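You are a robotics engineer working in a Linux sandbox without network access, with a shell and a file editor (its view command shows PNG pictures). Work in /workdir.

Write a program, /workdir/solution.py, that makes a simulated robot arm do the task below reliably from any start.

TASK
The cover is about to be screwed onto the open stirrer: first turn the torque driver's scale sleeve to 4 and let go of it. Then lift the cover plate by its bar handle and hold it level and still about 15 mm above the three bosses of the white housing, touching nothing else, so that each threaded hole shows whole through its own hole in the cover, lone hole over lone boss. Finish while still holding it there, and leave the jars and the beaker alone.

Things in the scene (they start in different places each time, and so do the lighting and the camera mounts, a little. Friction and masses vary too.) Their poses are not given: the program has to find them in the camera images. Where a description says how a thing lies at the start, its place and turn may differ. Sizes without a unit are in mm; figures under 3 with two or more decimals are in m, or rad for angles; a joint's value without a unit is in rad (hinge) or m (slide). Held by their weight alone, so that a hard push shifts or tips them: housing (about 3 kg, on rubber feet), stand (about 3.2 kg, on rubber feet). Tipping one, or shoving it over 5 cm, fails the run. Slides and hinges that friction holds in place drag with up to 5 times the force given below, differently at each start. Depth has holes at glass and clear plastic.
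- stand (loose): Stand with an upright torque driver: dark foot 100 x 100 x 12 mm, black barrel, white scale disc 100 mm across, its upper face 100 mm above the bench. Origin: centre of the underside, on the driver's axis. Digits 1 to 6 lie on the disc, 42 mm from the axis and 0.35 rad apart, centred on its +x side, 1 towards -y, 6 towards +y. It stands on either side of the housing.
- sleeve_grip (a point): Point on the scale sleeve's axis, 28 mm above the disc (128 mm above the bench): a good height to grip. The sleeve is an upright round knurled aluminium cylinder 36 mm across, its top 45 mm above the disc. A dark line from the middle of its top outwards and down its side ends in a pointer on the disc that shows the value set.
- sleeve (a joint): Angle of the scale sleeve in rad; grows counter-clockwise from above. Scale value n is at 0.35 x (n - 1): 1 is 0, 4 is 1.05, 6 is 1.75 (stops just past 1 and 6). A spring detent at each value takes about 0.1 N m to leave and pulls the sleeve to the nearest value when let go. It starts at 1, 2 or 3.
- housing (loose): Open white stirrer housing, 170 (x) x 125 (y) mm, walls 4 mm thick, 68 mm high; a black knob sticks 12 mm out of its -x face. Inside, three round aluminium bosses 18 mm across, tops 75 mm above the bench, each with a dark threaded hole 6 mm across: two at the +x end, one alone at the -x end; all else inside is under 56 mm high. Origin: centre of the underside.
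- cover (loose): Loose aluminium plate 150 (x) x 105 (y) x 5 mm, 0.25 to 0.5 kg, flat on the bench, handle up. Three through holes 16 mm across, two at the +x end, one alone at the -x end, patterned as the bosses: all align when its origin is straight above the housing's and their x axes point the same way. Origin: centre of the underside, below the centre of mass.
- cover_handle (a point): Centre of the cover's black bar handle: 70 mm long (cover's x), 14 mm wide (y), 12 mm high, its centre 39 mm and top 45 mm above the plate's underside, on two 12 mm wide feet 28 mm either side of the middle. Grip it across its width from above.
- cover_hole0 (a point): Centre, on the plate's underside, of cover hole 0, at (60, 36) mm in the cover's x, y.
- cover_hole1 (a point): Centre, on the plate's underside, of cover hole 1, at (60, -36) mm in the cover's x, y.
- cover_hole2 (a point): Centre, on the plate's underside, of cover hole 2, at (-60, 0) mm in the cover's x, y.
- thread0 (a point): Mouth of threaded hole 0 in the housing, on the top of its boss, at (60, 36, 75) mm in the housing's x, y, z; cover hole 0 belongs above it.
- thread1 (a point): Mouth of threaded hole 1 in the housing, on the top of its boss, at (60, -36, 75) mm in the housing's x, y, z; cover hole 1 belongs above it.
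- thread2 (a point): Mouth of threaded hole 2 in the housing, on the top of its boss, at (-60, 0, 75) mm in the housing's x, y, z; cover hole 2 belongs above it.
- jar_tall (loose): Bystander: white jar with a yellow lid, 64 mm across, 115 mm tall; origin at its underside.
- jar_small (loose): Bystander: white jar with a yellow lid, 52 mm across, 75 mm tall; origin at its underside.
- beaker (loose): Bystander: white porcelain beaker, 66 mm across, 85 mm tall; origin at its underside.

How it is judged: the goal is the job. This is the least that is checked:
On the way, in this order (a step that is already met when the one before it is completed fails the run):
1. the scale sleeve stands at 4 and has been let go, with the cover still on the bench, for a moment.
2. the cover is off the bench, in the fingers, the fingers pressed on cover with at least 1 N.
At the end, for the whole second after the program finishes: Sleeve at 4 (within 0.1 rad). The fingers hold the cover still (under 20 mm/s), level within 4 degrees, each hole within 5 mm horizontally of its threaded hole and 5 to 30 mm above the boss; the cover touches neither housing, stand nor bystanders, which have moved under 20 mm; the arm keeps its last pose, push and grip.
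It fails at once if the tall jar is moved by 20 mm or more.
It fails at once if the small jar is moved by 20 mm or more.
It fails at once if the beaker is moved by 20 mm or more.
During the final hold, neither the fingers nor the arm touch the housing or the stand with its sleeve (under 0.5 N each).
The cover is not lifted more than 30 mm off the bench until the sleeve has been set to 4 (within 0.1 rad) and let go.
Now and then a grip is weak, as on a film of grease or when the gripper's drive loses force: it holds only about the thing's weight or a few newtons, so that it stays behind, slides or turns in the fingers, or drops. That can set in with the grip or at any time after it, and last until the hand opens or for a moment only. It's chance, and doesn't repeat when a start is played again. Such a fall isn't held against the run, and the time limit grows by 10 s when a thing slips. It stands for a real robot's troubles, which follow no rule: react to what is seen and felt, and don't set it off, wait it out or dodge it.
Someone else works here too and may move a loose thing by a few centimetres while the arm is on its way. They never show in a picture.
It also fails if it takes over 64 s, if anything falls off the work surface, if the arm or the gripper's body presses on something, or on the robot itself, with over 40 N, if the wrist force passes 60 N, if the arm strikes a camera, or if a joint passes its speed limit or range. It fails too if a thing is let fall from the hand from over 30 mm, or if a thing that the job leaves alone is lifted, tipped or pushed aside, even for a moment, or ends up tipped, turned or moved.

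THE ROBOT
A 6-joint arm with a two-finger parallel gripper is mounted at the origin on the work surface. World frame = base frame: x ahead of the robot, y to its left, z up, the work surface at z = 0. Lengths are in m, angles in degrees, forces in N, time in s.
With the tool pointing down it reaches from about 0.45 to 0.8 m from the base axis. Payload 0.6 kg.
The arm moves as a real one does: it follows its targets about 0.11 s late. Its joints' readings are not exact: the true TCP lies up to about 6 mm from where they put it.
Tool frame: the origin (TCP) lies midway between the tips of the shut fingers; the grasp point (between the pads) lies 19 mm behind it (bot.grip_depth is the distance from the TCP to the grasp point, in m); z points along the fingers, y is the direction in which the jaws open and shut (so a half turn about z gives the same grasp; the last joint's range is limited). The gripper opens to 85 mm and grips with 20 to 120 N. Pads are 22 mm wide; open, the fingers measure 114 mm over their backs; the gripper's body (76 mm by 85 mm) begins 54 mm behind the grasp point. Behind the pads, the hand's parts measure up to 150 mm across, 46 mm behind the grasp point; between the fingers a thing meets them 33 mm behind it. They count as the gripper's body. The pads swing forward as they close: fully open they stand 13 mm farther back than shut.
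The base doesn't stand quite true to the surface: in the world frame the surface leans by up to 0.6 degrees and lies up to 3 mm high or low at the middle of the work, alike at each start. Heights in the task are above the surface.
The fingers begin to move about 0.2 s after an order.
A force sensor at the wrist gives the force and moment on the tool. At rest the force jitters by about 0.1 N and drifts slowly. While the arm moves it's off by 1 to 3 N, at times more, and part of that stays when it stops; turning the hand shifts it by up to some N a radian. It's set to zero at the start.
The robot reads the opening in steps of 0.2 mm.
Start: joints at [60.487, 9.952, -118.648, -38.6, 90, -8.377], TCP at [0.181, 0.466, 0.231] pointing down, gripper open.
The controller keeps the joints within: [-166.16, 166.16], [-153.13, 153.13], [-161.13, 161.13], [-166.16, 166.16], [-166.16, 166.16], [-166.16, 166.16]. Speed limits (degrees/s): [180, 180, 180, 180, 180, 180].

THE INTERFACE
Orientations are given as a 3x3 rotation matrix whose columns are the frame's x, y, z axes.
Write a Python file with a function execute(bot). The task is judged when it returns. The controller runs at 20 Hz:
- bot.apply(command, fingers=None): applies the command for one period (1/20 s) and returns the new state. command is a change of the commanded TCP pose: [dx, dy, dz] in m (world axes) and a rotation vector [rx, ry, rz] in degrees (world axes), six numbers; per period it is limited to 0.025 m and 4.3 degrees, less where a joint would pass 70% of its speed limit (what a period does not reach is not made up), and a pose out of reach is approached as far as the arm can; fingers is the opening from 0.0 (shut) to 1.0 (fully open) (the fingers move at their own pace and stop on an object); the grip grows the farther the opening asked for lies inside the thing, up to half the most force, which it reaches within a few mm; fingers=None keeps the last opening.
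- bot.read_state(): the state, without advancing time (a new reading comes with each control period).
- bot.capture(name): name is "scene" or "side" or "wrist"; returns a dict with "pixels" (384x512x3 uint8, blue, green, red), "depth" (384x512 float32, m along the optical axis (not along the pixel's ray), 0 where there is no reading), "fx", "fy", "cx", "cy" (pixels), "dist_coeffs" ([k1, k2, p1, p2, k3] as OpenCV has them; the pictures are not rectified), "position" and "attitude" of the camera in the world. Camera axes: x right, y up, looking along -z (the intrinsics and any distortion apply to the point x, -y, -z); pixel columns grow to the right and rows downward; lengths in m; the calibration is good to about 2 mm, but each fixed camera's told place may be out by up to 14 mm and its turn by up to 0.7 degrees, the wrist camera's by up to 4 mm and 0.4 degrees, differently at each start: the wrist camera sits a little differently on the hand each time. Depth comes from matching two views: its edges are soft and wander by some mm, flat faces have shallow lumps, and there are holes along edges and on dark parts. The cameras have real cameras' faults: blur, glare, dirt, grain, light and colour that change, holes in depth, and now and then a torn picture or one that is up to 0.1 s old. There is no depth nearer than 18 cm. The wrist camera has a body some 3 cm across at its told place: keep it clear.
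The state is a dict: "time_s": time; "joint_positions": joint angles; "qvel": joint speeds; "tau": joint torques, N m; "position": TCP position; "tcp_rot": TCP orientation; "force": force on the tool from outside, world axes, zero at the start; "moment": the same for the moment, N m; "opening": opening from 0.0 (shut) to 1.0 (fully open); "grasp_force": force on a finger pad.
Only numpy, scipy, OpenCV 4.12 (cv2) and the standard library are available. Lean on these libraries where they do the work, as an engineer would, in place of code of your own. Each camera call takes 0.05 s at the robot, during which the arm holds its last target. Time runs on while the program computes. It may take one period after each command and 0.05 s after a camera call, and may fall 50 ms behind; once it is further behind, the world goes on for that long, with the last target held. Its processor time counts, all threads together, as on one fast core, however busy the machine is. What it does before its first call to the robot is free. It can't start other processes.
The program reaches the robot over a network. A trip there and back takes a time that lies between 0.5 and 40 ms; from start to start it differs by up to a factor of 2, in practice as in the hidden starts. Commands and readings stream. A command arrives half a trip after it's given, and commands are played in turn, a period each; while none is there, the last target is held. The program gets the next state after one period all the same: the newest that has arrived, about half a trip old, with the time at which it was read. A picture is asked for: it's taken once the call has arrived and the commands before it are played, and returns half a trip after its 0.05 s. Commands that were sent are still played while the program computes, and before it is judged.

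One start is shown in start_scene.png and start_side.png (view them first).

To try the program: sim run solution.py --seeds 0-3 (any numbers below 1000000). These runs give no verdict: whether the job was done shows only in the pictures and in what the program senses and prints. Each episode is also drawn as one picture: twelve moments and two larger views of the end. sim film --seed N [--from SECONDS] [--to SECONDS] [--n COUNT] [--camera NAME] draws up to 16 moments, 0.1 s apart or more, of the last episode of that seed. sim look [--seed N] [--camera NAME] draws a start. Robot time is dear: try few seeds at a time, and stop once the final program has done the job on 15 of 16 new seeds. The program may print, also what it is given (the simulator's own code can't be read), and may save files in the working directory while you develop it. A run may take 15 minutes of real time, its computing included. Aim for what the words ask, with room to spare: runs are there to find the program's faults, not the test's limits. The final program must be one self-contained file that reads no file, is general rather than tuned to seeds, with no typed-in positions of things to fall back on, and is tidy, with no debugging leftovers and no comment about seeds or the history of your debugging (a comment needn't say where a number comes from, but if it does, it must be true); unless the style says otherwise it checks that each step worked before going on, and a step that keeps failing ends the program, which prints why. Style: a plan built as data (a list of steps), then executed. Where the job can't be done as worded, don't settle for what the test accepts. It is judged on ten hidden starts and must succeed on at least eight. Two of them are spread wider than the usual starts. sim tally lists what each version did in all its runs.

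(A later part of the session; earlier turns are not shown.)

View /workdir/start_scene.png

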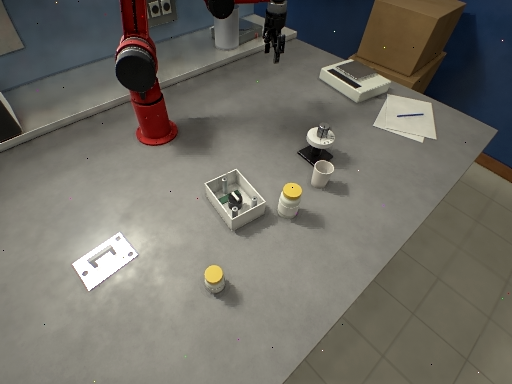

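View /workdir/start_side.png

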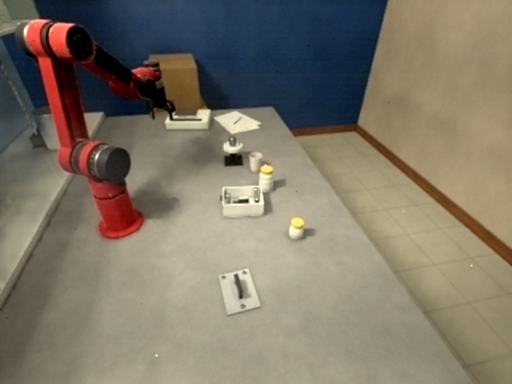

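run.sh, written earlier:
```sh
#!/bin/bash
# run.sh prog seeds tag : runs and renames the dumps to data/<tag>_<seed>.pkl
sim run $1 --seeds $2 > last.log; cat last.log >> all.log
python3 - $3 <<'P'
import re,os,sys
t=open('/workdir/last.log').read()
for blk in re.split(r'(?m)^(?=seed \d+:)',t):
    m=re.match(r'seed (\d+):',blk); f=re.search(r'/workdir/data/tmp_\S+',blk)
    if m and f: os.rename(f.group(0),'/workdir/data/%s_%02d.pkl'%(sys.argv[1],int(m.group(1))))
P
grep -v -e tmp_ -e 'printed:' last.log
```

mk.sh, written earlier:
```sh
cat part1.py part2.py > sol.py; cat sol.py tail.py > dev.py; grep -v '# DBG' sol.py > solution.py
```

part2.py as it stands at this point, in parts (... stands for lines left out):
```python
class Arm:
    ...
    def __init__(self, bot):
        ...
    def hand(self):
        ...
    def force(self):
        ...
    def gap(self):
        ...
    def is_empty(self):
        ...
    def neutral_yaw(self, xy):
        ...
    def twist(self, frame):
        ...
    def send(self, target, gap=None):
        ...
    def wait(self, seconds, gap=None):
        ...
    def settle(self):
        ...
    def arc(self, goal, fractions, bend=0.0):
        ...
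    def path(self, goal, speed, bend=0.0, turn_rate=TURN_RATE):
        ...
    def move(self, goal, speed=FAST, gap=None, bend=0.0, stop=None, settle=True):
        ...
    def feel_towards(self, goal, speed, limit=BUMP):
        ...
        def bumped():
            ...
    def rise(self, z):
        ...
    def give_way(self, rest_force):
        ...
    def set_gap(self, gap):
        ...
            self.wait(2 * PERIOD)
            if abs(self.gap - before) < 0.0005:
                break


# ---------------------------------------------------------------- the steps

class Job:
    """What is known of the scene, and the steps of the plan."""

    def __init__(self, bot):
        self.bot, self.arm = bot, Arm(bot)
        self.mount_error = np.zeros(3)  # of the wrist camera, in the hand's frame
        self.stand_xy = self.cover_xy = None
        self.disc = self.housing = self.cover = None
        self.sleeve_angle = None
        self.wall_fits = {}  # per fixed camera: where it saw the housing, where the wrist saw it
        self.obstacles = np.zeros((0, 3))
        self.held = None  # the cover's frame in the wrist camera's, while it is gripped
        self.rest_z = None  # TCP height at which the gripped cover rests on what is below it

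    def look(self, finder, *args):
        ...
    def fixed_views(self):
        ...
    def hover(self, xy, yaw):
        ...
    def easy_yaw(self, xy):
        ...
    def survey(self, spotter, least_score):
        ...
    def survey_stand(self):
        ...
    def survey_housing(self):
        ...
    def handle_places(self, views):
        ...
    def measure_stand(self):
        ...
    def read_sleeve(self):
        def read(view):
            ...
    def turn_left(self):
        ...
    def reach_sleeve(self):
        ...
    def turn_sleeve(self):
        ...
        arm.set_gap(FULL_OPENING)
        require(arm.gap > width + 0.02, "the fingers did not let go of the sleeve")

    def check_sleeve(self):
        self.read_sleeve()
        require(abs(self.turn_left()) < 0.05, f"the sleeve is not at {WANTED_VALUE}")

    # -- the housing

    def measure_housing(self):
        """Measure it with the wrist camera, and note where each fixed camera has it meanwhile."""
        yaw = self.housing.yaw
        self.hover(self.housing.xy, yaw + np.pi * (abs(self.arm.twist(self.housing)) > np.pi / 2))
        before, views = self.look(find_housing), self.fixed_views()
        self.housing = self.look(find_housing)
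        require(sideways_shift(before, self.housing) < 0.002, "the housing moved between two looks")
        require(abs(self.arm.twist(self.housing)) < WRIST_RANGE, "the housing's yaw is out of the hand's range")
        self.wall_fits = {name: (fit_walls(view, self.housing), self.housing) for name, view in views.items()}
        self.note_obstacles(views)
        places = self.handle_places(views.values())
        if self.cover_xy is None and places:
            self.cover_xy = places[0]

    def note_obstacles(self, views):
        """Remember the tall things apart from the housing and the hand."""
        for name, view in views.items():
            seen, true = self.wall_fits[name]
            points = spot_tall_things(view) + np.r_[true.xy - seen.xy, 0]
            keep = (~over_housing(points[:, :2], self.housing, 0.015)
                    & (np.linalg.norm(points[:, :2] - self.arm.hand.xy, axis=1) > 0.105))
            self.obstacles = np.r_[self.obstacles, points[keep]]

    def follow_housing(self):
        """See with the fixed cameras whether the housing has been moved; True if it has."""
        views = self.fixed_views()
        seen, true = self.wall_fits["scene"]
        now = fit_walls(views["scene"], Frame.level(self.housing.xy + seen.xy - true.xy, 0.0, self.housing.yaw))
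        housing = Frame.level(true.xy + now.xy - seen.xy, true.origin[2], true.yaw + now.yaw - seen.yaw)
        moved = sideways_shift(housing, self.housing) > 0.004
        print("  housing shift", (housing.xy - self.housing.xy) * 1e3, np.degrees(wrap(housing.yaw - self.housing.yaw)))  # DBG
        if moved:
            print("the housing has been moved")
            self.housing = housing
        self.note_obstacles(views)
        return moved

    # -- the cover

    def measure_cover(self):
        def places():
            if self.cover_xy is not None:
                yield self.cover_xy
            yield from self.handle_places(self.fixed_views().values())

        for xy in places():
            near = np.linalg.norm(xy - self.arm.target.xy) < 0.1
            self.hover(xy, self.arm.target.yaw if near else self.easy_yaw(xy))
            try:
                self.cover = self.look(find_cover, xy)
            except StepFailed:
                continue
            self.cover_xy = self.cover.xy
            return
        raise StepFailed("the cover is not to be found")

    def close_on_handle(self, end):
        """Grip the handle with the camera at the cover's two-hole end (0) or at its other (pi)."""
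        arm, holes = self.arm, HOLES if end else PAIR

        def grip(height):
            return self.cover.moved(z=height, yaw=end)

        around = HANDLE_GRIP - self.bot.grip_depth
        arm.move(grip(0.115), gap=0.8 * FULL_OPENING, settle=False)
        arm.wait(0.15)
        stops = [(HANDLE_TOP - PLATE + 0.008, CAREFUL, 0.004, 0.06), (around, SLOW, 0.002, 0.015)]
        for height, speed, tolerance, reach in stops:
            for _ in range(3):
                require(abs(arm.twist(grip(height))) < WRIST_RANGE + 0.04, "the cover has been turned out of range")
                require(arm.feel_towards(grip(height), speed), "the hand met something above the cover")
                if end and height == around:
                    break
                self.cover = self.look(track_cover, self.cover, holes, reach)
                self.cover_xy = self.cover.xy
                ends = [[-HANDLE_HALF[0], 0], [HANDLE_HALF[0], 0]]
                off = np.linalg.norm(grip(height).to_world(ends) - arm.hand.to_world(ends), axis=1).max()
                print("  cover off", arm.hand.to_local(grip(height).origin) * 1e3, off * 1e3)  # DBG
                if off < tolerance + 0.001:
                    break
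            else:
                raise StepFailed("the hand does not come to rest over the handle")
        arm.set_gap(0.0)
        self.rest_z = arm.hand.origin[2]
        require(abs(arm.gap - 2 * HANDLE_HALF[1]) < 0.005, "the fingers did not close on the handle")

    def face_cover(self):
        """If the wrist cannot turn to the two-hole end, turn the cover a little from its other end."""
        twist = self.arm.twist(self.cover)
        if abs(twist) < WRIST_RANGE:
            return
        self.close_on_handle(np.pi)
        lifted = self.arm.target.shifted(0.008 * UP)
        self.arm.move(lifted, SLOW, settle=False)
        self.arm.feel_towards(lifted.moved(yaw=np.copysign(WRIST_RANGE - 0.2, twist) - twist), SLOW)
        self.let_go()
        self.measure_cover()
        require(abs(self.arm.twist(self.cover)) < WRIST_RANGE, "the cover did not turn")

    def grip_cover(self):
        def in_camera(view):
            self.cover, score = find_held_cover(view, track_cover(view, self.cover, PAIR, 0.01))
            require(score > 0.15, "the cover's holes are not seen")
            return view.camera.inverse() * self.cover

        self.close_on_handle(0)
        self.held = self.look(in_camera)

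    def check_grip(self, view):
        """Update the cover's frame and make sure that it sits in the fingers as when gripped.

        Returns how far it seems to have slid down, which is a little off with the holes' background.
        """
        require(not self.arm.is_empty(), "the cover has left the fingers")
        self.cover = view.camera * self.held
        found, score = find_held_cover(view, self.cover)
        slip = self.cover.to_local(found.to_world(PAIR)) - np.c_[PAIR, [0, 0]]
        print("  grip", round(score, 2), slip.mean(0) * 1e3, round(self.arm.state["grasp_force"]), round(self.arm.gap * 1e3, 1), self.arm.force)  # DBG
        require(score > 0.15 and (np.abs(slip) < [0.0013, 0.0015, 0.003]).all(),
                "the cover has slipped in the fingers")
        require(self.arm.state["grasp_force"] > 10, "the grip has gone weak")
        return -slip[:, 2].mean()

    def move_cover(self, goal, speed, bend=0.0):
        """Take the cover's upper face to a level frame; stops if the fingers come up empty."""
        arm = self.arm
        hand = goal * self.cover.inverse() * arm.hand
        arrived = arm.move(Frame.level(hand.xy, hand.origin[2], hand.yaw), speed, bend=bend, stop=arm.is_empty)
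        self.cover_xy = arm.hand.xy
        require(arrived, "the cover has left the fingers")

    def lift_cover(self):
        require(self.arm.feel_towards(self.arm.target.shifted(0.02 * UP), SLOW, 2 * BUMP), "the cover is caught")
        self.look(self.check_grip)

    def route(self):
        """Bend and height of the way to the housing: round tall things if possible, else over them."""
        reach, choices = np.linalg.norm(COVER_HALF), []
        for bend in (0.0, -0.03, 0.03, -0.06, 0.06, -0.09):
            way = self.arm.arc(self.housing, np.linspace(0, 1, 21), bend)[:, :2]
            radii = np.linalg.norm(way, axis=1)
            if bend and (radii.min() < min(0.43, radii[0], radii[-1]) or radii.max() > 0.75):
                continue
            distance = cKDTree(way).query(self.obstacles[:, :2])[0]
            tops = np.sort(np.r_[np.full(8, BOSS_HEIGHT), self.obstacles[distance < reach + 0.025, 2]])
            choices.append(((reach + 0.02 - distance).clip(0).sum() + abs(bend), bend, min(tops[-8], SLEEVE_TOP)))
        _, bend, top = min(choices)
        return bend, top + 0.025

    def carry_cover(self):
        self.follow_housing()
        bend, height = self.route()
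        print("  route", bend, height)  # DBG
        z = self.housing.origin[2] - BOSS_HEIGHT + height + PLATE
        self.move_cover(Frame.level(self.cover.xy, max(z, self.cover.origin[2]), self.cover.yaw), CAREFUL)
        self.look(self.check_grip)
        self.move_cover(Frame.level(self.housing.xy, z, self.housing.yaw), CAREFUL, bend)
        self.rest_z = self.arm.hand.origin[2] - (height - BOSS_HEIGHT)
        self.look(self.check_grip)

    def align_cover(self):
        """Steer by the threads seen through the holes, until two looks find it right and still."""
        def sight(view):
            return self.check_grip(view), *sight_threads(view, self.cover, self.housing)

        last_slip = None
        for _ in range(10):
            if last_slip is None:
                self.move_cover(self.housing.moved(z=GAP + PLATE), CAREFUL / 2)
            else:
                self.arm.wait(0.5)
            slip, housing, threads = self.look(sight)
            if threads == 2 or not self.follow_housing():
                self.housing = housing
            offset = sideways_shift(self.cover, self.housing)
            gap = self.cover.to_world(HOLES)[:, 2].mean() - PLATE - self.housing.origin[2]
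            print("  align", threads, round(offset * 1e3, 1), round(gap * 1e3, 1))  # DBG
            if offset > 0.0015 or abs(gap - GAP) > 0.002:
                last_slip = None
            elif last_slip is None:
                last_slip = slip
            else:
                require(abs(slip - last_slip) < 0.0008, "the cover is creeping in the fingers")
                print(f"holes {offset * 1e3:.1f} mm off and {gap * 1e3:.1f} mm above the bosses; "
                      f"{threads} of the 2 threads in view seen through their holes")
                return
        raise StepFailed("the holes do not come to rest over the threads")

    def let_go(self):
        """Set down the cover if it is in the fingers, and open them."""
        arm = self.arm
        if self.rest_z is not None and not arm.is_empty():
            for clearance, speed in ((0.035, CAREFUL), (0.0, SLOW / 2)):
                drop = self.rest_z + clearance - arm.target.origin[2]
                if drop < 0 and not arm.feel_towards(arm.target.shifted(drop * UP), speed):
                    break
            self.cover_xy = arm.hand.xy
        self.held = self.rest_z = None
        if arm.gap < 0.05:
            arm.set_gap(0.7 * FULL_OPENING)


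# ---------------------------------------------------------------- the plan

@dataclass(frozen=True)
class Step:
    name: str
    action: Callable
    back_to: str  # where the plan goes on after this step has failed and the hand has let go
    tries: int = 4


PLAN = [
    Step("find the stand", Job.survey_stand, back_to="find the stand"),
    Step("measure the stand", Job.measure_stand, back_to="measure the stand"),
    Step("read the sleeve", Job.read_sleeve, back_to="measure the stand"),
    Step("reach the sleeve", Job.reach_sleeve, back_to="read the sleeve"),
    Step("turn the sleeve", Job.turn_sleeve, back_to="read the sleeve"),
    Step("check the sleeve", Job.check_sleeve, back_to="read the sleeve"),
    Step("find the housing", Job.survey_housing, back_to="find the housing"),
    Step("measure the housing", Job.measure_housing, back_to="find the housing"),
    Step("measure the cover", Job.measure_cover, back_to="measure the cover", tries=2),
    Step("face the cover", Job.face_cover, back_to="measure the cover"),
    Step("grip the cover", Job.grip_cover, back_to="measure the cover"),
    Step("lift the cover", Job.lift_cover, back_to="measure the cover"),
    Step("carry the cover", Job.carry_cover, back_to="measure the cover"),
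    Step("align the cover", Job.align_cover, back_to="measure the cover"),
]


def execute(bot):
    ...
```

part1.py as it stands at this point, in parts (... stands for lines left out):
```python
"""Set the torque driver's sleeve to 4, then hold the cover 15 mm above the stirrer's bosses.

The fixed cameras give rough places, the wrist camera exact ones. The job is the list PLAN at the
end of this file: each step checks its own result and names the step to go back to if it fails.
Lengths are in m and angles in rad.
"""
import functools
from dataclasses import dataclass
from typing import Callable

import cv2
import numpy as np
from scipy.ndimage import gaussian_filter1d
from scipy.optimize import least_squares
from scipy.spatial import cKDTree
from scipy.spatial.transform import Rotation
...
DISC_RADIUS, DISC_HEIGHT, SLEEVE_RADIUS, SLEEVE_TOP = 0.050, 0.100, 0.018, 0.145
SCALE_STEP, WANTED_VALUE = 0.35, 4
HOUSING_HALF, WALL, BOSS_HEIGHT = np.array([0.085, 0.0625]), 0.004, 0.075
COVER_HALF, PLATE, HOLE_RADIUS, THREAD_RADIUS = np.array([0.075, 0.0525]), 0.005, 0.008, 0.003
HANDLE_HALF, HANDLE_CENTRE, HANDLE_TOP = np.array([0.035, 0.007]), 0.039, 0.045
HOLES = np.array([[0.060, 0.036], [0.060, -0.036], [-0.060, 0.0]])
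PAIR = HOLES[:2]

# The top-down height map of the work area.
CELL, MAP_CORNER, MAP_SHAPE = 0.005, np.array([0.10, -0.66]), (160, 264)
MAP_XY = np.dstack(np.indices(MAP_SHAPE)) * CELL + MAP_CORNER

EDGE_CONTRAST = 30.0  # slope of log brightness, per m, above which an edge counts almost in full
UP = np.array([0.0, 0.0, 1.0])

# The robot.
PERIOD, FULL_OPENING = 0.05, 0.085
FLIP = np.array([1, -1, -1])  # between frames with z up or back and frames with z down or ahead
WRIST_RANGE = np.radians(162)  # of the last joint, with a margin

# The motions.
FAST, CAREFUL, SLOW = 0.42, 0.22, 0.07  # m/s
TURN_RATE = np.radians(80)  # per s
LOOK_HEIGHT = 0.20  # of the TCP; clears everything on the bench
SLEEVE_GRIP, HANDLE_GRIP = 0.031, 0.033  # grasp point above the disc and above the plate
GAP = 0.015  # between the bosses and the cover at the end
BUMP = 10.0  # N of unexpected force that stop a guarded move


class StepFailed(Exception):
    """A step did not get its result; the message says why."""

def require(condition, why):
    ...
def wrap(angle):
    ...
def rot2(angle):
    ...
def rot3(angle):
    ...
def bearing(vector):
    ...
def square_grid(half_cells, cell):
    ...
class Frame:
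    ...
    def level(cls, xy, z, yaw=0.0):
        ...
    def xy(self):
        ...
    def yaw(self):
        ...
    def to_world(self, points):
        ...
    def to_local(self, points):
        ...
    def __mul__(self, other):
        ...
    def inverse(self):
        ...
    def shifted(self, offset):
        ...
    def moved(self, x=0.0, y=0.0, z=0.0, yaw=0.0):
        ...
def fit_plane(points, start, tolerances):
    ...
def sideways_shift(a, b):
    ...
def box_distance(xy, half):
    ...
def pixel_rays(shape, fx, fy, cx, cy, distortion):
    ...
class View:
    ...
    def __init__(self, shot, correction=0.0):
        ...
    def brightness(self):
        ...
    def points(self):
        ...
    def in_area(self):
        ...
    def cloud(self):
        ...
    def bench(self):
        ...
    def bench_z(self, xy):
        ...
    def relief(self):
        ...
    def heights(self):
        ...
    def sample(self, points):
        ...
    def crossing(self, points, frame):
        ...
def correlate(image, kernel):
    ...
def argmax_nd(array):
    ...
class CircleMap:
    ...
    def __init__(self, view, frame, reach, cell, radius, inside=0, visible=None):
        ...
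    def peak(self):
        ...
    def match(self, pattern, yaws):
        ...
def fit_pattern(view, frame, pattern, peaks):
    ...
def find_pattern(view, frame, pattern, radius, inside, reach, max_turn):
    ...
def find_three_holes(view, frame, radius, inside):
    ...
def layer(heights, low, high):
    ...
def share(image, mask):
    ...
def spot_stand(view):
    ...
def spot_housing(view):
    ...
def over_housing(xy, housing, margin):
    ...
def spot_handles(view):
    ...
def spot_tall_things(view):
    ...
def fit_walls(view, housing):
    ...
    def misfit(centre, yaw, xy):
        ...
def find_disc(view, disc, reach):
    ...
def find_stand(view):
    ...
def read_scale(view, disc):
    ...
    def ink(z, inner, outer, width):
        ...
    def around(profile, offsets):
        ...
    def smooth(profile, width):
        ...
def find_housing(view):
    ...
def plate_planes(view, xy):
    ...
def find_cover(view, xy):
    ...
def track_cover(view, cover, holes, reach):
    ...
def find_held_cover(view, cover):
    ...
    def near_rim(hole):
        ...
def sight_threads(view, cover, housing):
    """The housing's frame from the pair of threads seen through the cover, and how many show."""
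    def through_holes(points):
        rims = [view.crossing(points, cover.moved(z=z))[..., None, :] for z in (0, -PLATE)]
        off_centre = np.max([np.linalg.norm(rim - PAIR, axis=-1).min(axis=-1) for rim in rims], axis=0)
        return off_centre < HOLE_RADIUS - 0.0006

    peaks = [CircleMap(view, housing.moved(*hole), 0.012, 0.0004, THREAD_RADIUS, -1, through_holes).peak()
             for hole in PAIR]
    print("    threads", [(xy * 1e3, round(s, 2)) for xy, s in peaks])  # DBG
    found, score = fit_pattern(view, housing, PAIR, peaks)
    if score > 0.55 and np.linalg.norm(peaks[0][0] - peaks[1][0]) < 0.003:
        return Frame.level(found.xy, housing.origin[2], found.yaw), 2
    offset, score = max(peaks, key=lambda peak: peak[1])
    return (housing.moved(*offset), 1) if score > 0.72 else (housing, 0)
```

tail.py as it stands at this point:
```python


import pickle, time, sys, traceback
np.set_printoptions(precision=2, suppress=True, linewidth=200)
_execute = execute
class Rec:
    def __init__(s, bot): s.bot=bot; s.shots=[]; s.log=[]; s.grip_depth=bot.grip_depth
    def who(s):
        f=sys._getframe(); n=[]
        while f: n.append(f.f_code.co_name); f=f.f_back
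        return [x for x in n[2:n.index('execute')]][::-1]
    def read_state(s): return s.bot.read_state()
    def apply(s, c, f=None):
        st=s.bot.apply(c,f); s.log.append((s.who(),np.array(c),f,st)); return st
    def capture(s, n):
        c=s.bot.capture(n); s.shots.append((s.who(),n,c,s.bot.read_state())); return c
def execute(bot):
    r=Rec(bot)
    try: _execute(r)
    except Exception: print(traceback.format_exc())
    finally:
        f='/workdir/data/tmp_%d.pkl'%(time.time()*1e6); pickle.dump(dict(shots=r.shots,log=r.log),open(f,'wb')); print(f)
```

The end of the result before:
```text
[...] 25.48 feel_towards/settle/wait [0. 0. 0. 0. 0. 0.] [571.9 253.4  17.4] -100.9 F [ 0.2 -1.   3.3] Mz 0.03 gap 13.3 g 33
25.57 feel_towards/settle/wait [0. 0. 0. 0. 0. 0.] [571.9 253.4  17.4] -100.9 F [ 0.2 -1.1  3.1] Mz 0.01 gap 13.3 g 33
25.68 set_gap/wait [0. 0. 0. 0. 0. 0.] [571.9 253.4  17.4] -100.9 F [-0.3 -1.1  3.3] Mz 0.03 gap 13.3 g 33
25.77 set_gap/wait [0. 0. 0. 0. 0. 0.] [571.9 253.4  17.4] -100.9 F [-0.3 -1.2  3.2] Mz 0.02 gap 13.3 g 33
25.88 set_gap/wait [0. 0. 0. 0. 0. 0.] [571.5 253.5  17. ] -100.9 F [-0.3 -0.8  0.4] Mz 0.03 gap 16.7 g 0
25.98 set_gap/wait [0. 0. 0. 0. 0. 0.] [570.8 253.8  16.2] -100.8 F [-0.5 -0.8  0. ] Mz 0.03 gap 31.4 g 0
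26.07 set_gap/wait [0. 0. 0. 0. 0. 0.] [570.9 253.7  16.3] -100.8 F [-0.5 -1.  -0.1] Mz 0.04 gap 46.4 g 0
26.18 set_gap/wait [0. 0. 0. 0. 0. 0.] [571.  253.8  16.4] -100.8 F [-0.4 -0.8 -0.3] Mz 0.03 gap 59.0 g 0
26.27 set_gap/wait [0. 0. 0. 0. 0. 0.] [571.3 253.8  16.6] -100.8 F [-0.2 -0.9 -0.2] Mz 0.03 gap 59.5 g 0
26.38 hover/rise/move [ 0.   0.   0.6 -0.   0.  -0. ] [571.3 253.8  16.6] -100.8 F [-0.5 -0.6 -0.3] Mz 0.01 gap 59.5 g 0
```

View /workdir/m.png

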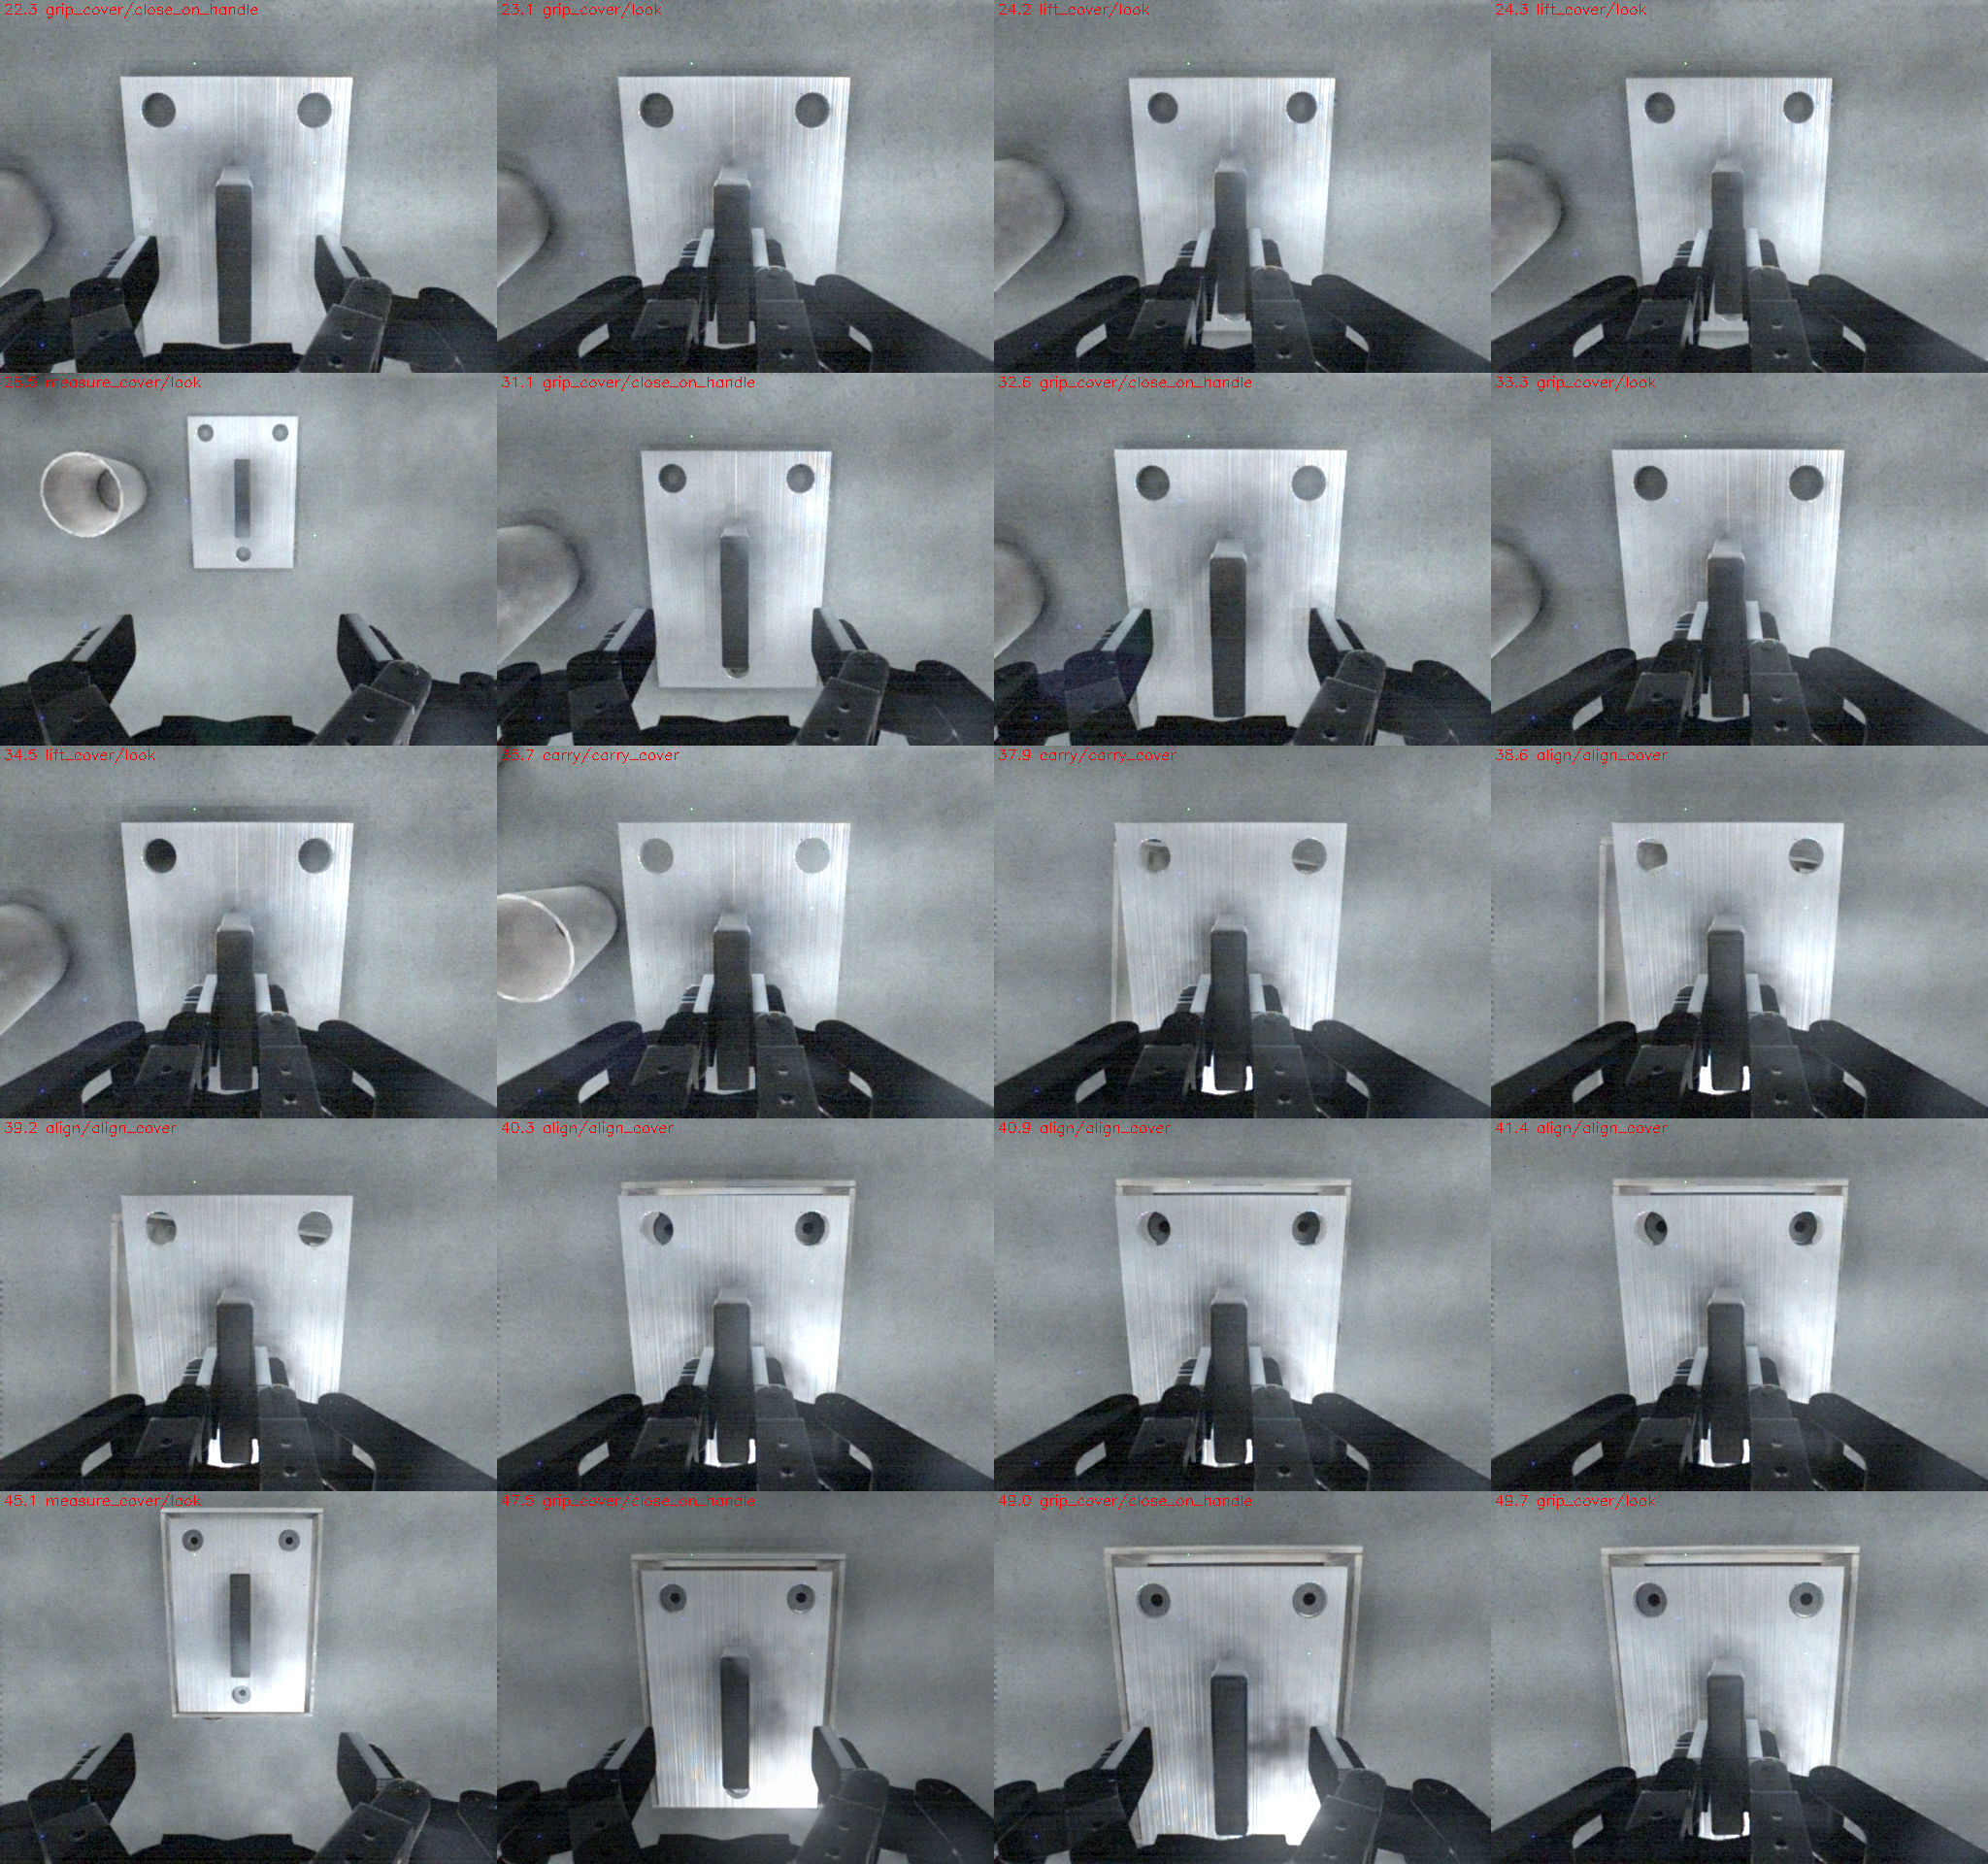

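```bash
cd /workdir; python3 - <<'E'
def rep(t,a,b):
    assert t.count(a)==1,(t.count(a),a); return t.replace(a,b)
t=open('part2.py').read()
a=t.index('    # -- the housing');b=t.index('    def let_go')
t=t[:a]+'''    # -- the housing

    def measure_housing(self):
        """Measure it with the wrist camera, and note where a fixed camera has it meanwhile."""
        backwards = abs(self.arm.twist(self.housing)) > np.pi / 2
        self.hover(self.housing.xy, self.housing.yaw + np.pi * backwards)
        before, views = self.look(find_housing), self.fixed_views()
        self.housing = self.look(find_housing)
        require(sideways_shift(before, self.housing) < 0.002, "the housing moved between two looks")
        require(abs(self.arm.twist(self.housing)) < WRIST_RANGE, "the housing is turned out of the hand's range")
        self.cover_xy = next(iter(self.handle_places(views.values())), None)
        for name, view in views.items():
            with contextlib.suppress(StepFailed):
                seen = fit_walls(view, self.housing)
                self.watcher = Watcher(name, self.housing.xy - seen.xy, wrap(self.housing.yaw - seen.yaw))
                self.note_obstacles(view)
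                return
        raise StepFailed("neither fixed camera sees the housing's walls")

    def note_obstacles(self, view):
        """Remember the tall things that the watcher sees, apart from the housing and the hand."""
        points = spot_tall_things(view) + np.r_[self.watcher.shift, 0]
        keep = (~over_housing(points[:, :2], self.housing, 0.015)
                & (np.linalg.norm(points[:, :2] - self.arm.hand.xy, axis=1) > 0.105))
        self.obstacles = np.r_[self.obstacles, points[keep]]

    def follow_housing(self, sighted=None):
        """Update the housing's frame from the watcher; returns whether it bears out a sighting."""
        watcher, housing = self.watcher, self.housing
        with contextlib.suppress(StepFailed):
            seen = fit_walls(View(self.bot.capture(watcher.name)), housing.shifted(np.r_[-watcher.shift, 0]))
            housing = Frame.level(seen.xy + watcher.shift, housing.origin[2], seen.yaw + watcher.turn)
        print("  housing shift", (housing.xy - self.housing.xy) * 1e3, round(np.degrees(wrap(housing.yaw - self.housing.yaw)), 1))  # DBG
        if sighted is not None and sideways_shift(sighted, housing) < 0.007:
            self.housing = sighted
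            return True
        if sideways_shift(self.housing, housing) > 0.004:
            print("the housing has been moved")
            self.housing = housing
        return False

    # -- the cover

    def measure_cover(self):
        def places():
            if self.cover_xy is not None:
                yield self.cover_xy
            yield from self.handle_places(self.fixed_views().values())

        for xy in places():
            near = np.linalg.norm(xy - self.arm.target.xy) < 0.1 and abs(self.arm.twist(self.arm.target)) < 2.6
            self.hover(xy, self.arm.target.yaw if near else self.easy_yaw(xy))
            with contextlib.suppress(StepFailed):
                self.cover = self.look(find_cover, xy)
                self.cover_xy = self.cover.xy
                return
        raise StepFailed("the cover is not to be found")

    def follow_cover(self, holes, reach):
        self.cover = self.look(track_cover, self.cover, holes, reach)
        self.cover_xy = self.cover.xy

    def close_on_handle(self, backwards=False):
        """Grip the handle, with the camera over the cover's pair of holes unless backwards."""
        arm = self.arm

        def grip(height):
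            return self.cover.moved(z=height, yaw=np.pi * backwards)

        def go_to(height, speed):
            require(abs(arm.twist(grip(height))) < WRIST_RANGE + 0.04, "the cover is turned out of range")
            require(arm.feel_towards(grip(height), speed), "the hand met something above the cover")

        def home_in(height, speed, tolerance, reach):
            for _ in range(3):
                go_to(height, speed)
                self.follow_cover(HOLES if backwards else PAIR, reach)
                print("  cover off", arm.hand.to_local(grip(height).origin) * 1e3, round(sideways_shift(grip(height), arm.hand) * 1e3, 1))  # DBG
                if sideways_shift(grip(height), arm.hand) < tolerance:
                    return
            raise StepFailed("the hand does not come to rest over the handle")

        around = HANDLE_GRIP - self.bot.grip_depth
        if np.linalg.norm(arm.hand.origin - grip(around).origin) > 0.03:
            arm.move(grip(0.11), gap=HANDLE_OPENING, settle=False)
            arm.wait(0.15)
            home_in(ABOVE_HANDLE, CAREFUL, 0.006, 0.06)
        if backwards:
            go_to(around, SLOW)  # from down there the hand hides the pair of holes
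        else:
            home_in(around, SLOW, 0.003, 0.015)
        arm.set_gap(0.0)
        self.rest_z = arm.hand.origin[2]
        require(abs(arm.gap - 2 * HANDLE_HALF[1]) < 0.005, "the fingers did not close on the handle")

    def face_cover(self):
        """If the hand cannot turn to the pair of holes, turn the cover a little from its other end."""
        arm = self.arm
        if abs(arm.twist(self.cover)) < WRIST_RANGE:
            return
        self.close_on_handle(backwards=True)
        twist = arm.twist(self.cover)
        turn = np.copysign(WRIST_RANGE - 0.17, twist) - twist
        arm.move(arm.target.shifted(0.008 * UP), SLOW, settle=False)
        arm.feel_towards(arm.target.moved(yaw=turn), SLOW)
        self.let_go()
        self.cover = self.cover.moved(yaw=turn)
        arm.move(self.cover.moved(z=ABOVE_HANDLE + 0.01, yaw=np.pi), CAREFUL)
        self.follow_cover(HOLES, 0.03)
        require(abs(arm.twist(self.cover)) < WRIST_RANGE, "the cover did not turn")

    def grip_cover(self):
        def in_camera(view):
            self.cover, score = find_held_cover(view, track_cover(view, self.cover, PAIR, 0.01))
            require(score > RIM_SEEN, "the cover's holes are not seen")
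            return view.camera.inverse() * self.cover

        self.close_on_handle()
        self.in_camera = self.look(in_camera)
        self.carried = self.cover

    def feel_grip(self):
        require(not self.arm.is_empty(), "the cover has left the fingers")
        require(self.arm.state["grasp_force"] > FIRM_GRIP, "the grip has gone weak")

    def check_grip(self, view):
        """Update the carried cover's frame and make sure that it sits in the fingers as when gripped.

        Returns how far it seems to have slid down, or None if its holes blend with what is below.
        """
        self.carried = view.camera * self.in_camera
        found, score = find_held_cover(view, self.carried)
        slip = self.carried.to_local(found.to_world(PAIR)) - np.c_[PAIR, [0, 0]]
        print("  grip", round(score, 2), slip.mean(0) * 1e3, round(self.arm.state["grasp_force"]), round(self.arm.gap * 1e3, 1), self.arm.force)  # DBG
        self.feel_grip()
        if score < RIM_SEEN:
            return None
        require((np.abs(slip) < [0.0013, 0.0015, 0.003]).all(), "the cover has slipped in the fingers")
        return -slip[:, 2].mean()

    def move_cover(self, goal, speed, bend=0.0):
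        """Take the cover's upper face to a level frame; stops if the fingers come up empty."""
        arm = self.arm
        hand = goal * self.carried.inverse() * arm.hand
        arrived = arm.move(Frame.level(hand.xy, hand.origin[2], hand.yaw), speed, bend=bend, stop=arm.is_empty)
        self.cover_xy = arm.hand.xy
        require(arrived, "the cover has left the fingers")

    def lift_cover(self):
        self.feel_grip()
        require(self.arm.feel_towards(self.arm.target.shifted(0.02 * UP), SLOW, 2 * BUMP), "the cover is caught")
        self.look(self.check_grip)

    def route(self):
        """Bend and height of the way to the housing: round tall things if possible, else over them."""
        reach, choices = np.linalg.norm(COVER_HALF), []
        for bend in (0.0, -0.03, 0.03, -0.06, 0.06, -0.09):
            way = self.arm.arc(self.housing, np.linspace(0, 1, 21), bend)[:, :2]
            radii = np.linalg.norm(way, axis=1)
            if bend and (radii.min() < min(0.43, radii[0], radii[-1]) or radii.max() > 0.75):
                continue
            distance = cKDTree(way).query(self.obstacles[:, :2])[0]
            tops = np.sort(np.r_[np.full(8, BOSS_HEIGHT), self.obstacles[distance < reach + 0.025, 2]])
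            crowding = (reach + 0.02 - distance).clip(0).sum()
            choices.append((crowding + 3 * abs(bend), bend, tops[-8]))  # the highest few may be noise
        _, bend, top = min(choices)
        return bend, top + 0.025

    def carry_cover(self):
        self.note_obstacles(View(self.bot.capture(self.watcher.name)))
        bend, height = self.route()
        print("  route", bend, round(height, 3))  # DBG
        z = self.housing.origin[2] - BOSS_HEIGHT + height + PLATE
        self.move_cover(Frame.level(self.carried.xy, max(z, self.carried.origin[2]), self.carried.yaw), CAREFUL)
        self.look(self.check_grip)
        self.move_cover(Frame.level(self.housing.xy, z, self.housing.yaw), CAREFUL, bend)
        self.rest_z = self.arm.hand.origin[2] - (height - BOSS_HEIGHT)
        self.look(self.check_grip)
        self.follow_housing()

    def align_cover(self):
        """Steer by the threads seen through the holes, until two looks find it right and still."""
        def sight(view):
            slip = self.check_grip(view)
            require(slip is not None, "the cover's holes are not where they were gripped")
            return slip, *sight_threads(view, self.carried, self.housing)

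        last_slip = None
        for _ in range(10):
            if last_slip is None:
                self.move_cover(self.housing.moved(z=GAP + PLATE), CAREFUL / 2)
            else:
                self.arm.wait(0.3)
            slip, sighted, threads = self.look(sight)
            if not self.follow_housing(sighted):
                threads = 0
            offset = sideways_shift(self.carried, self.housing)
            gap = self.carried.origin[2] - PLATE - self.housing.origin[2]
            print("  align", threads, round(offset * 1e3, 1), round(gap * 1e3, 1))  # DBG
            if offset > 0.0015 or abs(gap - GAP) > 0.002:
                last_slip = None
            elif last_slip is None:
                last_slip = slip
            else:
                require(abs(slip - last_slip) < 0.0008, "the cover is creeping in the fingers")
                self.arm.wait(PERIOD)
                self.feel_grip()
                print(f"holes {offset * 1e3:.1f} mm off and {gap * 1e3:.1f} mm above the bosses; "
                      f"{threads} of the 2 threads in view seen through their holes")
                return
        raise StepFailed("the holes do not come to rest over the threads")

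'''+t[b:]
t=rep(t,'''        self.held = self.rest_z = None
        if arm.gap < 0.05:
            arm.set_gap(0.7 * FULL_OPENING)''','''        self.rest_z = None
        if arm.gap < 0.05:
            arm.set_gap(HANDLE_OPENING)''')
a=t.index('        self.stand_xy = self.cover_xy = None');b=t.index('    def look(')
t=t[:a]+'''        self.stand_xy = self.cover_xy = None  # where to look
        self.disc = self.housing = self.cover = None  # frames of the things where they stand or lie
        self.sleeve_angle = None
        self.watcher = None
        self.obstacles = np.zeros((0, 3))
        self.carried = self.in_camera = None  # the gripped cover's frame, in the world and in the camera
        self.rest_z = None  # TCP height at which the gripped cover rests on what is below it

'''+t[b:]
t=rep(t,'''class Job:''','''@dataclass(frozen=True)
class Watcher:
    """The fixed camera that watches the housing, and what brings its view onto the wrist camera's."""
    name: str
    shift: np.ndarray
    turn: float


class Job:''')
t=rep(t,'Job.lift_cover, back_to="measure the cover")','Job.lift_cover, back_to="grip the cover", tries=6)')
open('part2.py','w').write(t)
t=open('part1.py').read()
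t=rep(t,"import functools","import contextlib\nimport functools")
t=rep(t,'''GAP = 0.015''','''ABOVE_HANDLE = HANDLE_TOP - PLATE + 0.008  # TCP above the plate for the last look before the handle
HANDLE_OPENING = 0.068
FIRM_GRIP = 42.0  # N on a pad; a full grip gives about 60
GAP = 0.015''')
t=rep(t,'''UP = np.array''','''RIM_SEEN = 0.25  # least score of the near rim of a hole, whose best is about 0.6
UP = np.array''')
t=rep(t,'''"""The housing's frame from the pair of threads seen through the cover, and how many show."""''','''"""The housing's frame from the threads that show through the pair of holes, and their number."""''')
t=rep(t,"else (housing, 0)","else (None, 0)")
open('part1.py','w').write(t)
t=open('tail.py').read()
t=rep(t,"s.shots.append((s.who(),n,c,s.bot.read_state()))","s.shots.append((s.who(),n,dict(c,depth=(c['depth'].clip(0,6)*1e4).astype(np.uint16)),s.bot.read_state()))")
t=rep(t,"shots=r.shots,","shots=r.shots[-60:],")
open('tail.py','w').write(t)
E
sh mk.sh
cat > inj2.py <<'E'

# fault injection: the fingers go slack once, when the cover is DIST from the housing's centre
_move = Job.move_cover
_done = []
def move_cover(self, goal, speed, bend=0.0):
    arm = self.arm; send = arm.send; left = []
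    def s(target, gap=None):
        if not _done and np.linalg.norm(arm.hand.xy - self.housing.xy) < DIST:
            _done.append(1); left.extend([0.0] + [0.0165] * 7); print("INJECT", arm.state['time_s'])
        send(target, left.pop() if left else gap)
    arm.send = s
    try: _move(self, goal, speed, bend)
    finally: arm.send = send
Job.move_cover = move_cover
E
(cat dev.py; echo "DIST=0.15"; cat inj2.py) > dev2.py; ./run.sh dev2.py 8-9 c
```

```text
seed 8: ran (42.18 s, 0.93 s of it while the program computed)
  peaks (forces smoothed over 0.04 s; joint_speed as a share of its limit): {'wrist_N': 7.55, 'joint_speed': 0.48}; upsets: ['stand was moved 16 mm at 5.9 s']
      0.0 s: find the stand
      0.0 s: measure the stand
        disc score 0.97
        disc score 0.97
    mount [ 0.05 -0.85  0.  ]
      4.7 s: read the sleeve
        disc score 0.97
    the sleeve stands at 2.02
      5.3 s: reach the sleeve
        disc score 0.97
      sleeve off [ 9.56 12.19]
        disc score 0.97
      sleeve off [0.04 0.25]
        disc score 0.79
      sleeve off [ 0.22 -0.25]
      9.2 s: turn the sleeve
     13.0 s: check the sleeve
        disc score 0.97
    the sleeve stands at 4.02
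     14.8 s: find the housing
     14.8 s: measure the housing
        housing score 0.99
        housing score 0.99
     16.5 s: measure the cover
        cover score 0.96 0.96 [474.71 196.04   0.57] [0. 0. 1.]
     18.4 s: face the cover
     18.4 s: grip the cover
        track score 0.96
      cover off [0.31 1.19 0.4 ] 1.4
        track score 0.95
      cover off [0.1  0.29 0.1 ] 0.3
        track score 0.95
     23.6 s: lift the cover
      grip 0.61 [ 0.01  0.19 -0.62] 59 12.8 [ 0.42  1.03 -4.82]
     24.7 s: carry the cover
      route -0.03 0.1
      grip 0.57 [0.05 0.08 0.14] 59 12.8 [ 0.38  0.89 -4.78]
    INJECT 26.9583
    could not carry the cover: the cover has left the fingers
     28.5 s: measure the cover
        cover score 0.98 0.93 [509.31  83.53   1.51] [0. 0. 1.]
     30.3 s: face the cover
     30.3 s: grip the cover
        track score 0.98
      cover off [-1.11 -0.01 -0.86] 1.3
        track score 0.98
      cover off [ 0.18 -0.01  0.55] 0.2
        track score 0.98
     35.0 s: lift the cover
      grip 0.61 [ 0.05  0.07 -0.49] 60 12.8 [ 0.03  0.73 -4.6 ]
     36.1 s: carry the cover
      route 0.0 0.141
      grip 0.6 [0.04 0.06 0.02] 60 12.8 [-0.31  0.26 -5.05]
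      grip 0.42 [-0.11  0.18 -1.74] 60 12.8 [-0.41  0.81 -4.3 ]
      housing shift [0.3  0.38] -0.6
     39.0 s: align the cover
      grip 0.55 [ 0.03 -0.03 -0.74] 60 12.8 [ 0.15  0.32 -4.46]
        threads [(array([-0.01,  0.6 ]), 0.99), (array([-0.03,  0.27]), 0.99)]
      housing shift [0.24 0.67] -0.4
      align 2 1.0 15.6
      grip 0.55 [ 0.03 -0.03 -0.74] 60 12.8 [-0.1   0.44 -4.7 ]
        threads [(array([0.01, 0.22]), 0.99), (array([-0.  , -0.16]), 1.0)]
      housing shift [ 0.35 -0.43] -0.6
      align 2 0.8 15.1
    holes 0.8 mm off and 15.1 mm above the bosses; 2 of the 2 threads in view seen through their holes
     40.9 s: done, holding the cover
seed 9: ran (40.93 s, 0.98 s of it while the program computed)
  peaks (forces smoothed over 0.04 s; joint_speed as a share of its limit): {'wrist_N': 6.59, 'joint_speed': 0.45}; upsets: ['stand was moved 22 mm at 4.3 s']
      0.0 s: find the stand
      0.0 s: measure the stand
        disc score 0.97
        disc score 0.97
    mount [ 1.39 -3.26  0.  ]
      3.2 s: read the sleeve
        disc score 0.96
    the sleeve stands at 2.99
      3.8 s: reach the sleeve
        disc score 0.92
      sleeve off [-19.24 -10.63]
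        disc score 0.97
      sleeve off [ 0.26 -0.09]
        disc score 0.85
      sleeve off [-0.02 -0.09]
      7.7 s: turn the sleeve
     11.1 s: check the sleeve
        disc score 0.97
    the sleeve stands at 4.02
     12.9 s: find the housing
     12.9 s: measure the housing
        housing score 0.99
        housing score 0.99
     14.7 s: measure the cover
        cover score 0.95 0.95 [ 436.71 -244.83    0.89] [0. 0. 1.]
     16.6 s: face the cover
     16.6 s: grip the cover
        track score 0.96
      cover off [ 0.21 -0.05 -0.65] 0.3
        track score 0.95
      cover off [-0.02  0.21  0.21] 0.3
        track score 0.96
     22.6 s: lift the cover
      grip 0.6 [-0.03  0.08 -0.29] 60 12.8 [-0.43  0.12 -4.59]
     23.7 s: carry the cover
      route 0.0 0.1
      grip 0.55 [-0.04 -0.    0.29] 60 12.8 [-1.11  0.07 -4.82]
    INJECT 26.2167
    could not carry the cover: the cover has left the fingers
     27.7 s: measure the cover
        cover score 0.93 0.95 [ 517.75 -157.25    1.17] [0. 0. 1.]
     29.5 s: face the cover
     29.5 s: grip the cover
        track score 0.96
      cover off [-0.49  0.28  0.14] 0.9
        track score 0.96
      cover off [-0.04  0.07  0.22] 0.1
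        track score 0.97
     34.2 s: lift the cover
      grip 0.61 [ 0.01 -0.1  -0.73] 60 12.8 [-0.4  -0.45 -4.77]
     35.3 s: carry the cover
      route 0.0 0.1
      grip 0.57 [ 0.01 -0.03  0.03] 60 12.8 [-0.79 -0.39 -4.8 ]
      grip 0.52 [ 0.1   0.08 -0.49] 60 12.8 [-0.44 -0.46 -4.49]
      housing shift [-0.66  0.  ] 0.1
     38.2 s: align the cover
      grip 0.59 [ 0.17  0.07 -0.12] 60 12.8 [ 0.02 -0.28 -4.46]
        threads [(array([-0.54,  0.6 ]), 0.83), (array([-0.68, -0.23]), 0.98)]
      housing shift [0.11 0.67] -0.5
      align 2 0.7 15.0
      grip 0.59 [ 0.17  0.08 -0.16] 60 12.8 [-0.06 -0.43 -4.3 ]
        threads [(array([-0.1 ,  0.38]), 0.84), (array([-0.03, -0.41]), 0.98)]
      housing shift [-0.21  0.27] 0.4
      align 2 0.7 15.0
    holes 0.7 mm off and 15.0 mm above the bosses; 2 of the 2 threads in view seen through their holes
     39.6 s: done, holding the cover
seed 8 drawn, picture: /workdir/pics/film_32_8.png
seed 9 drawn, picture: /workdir/pics/film_32_9.png
2 run
```

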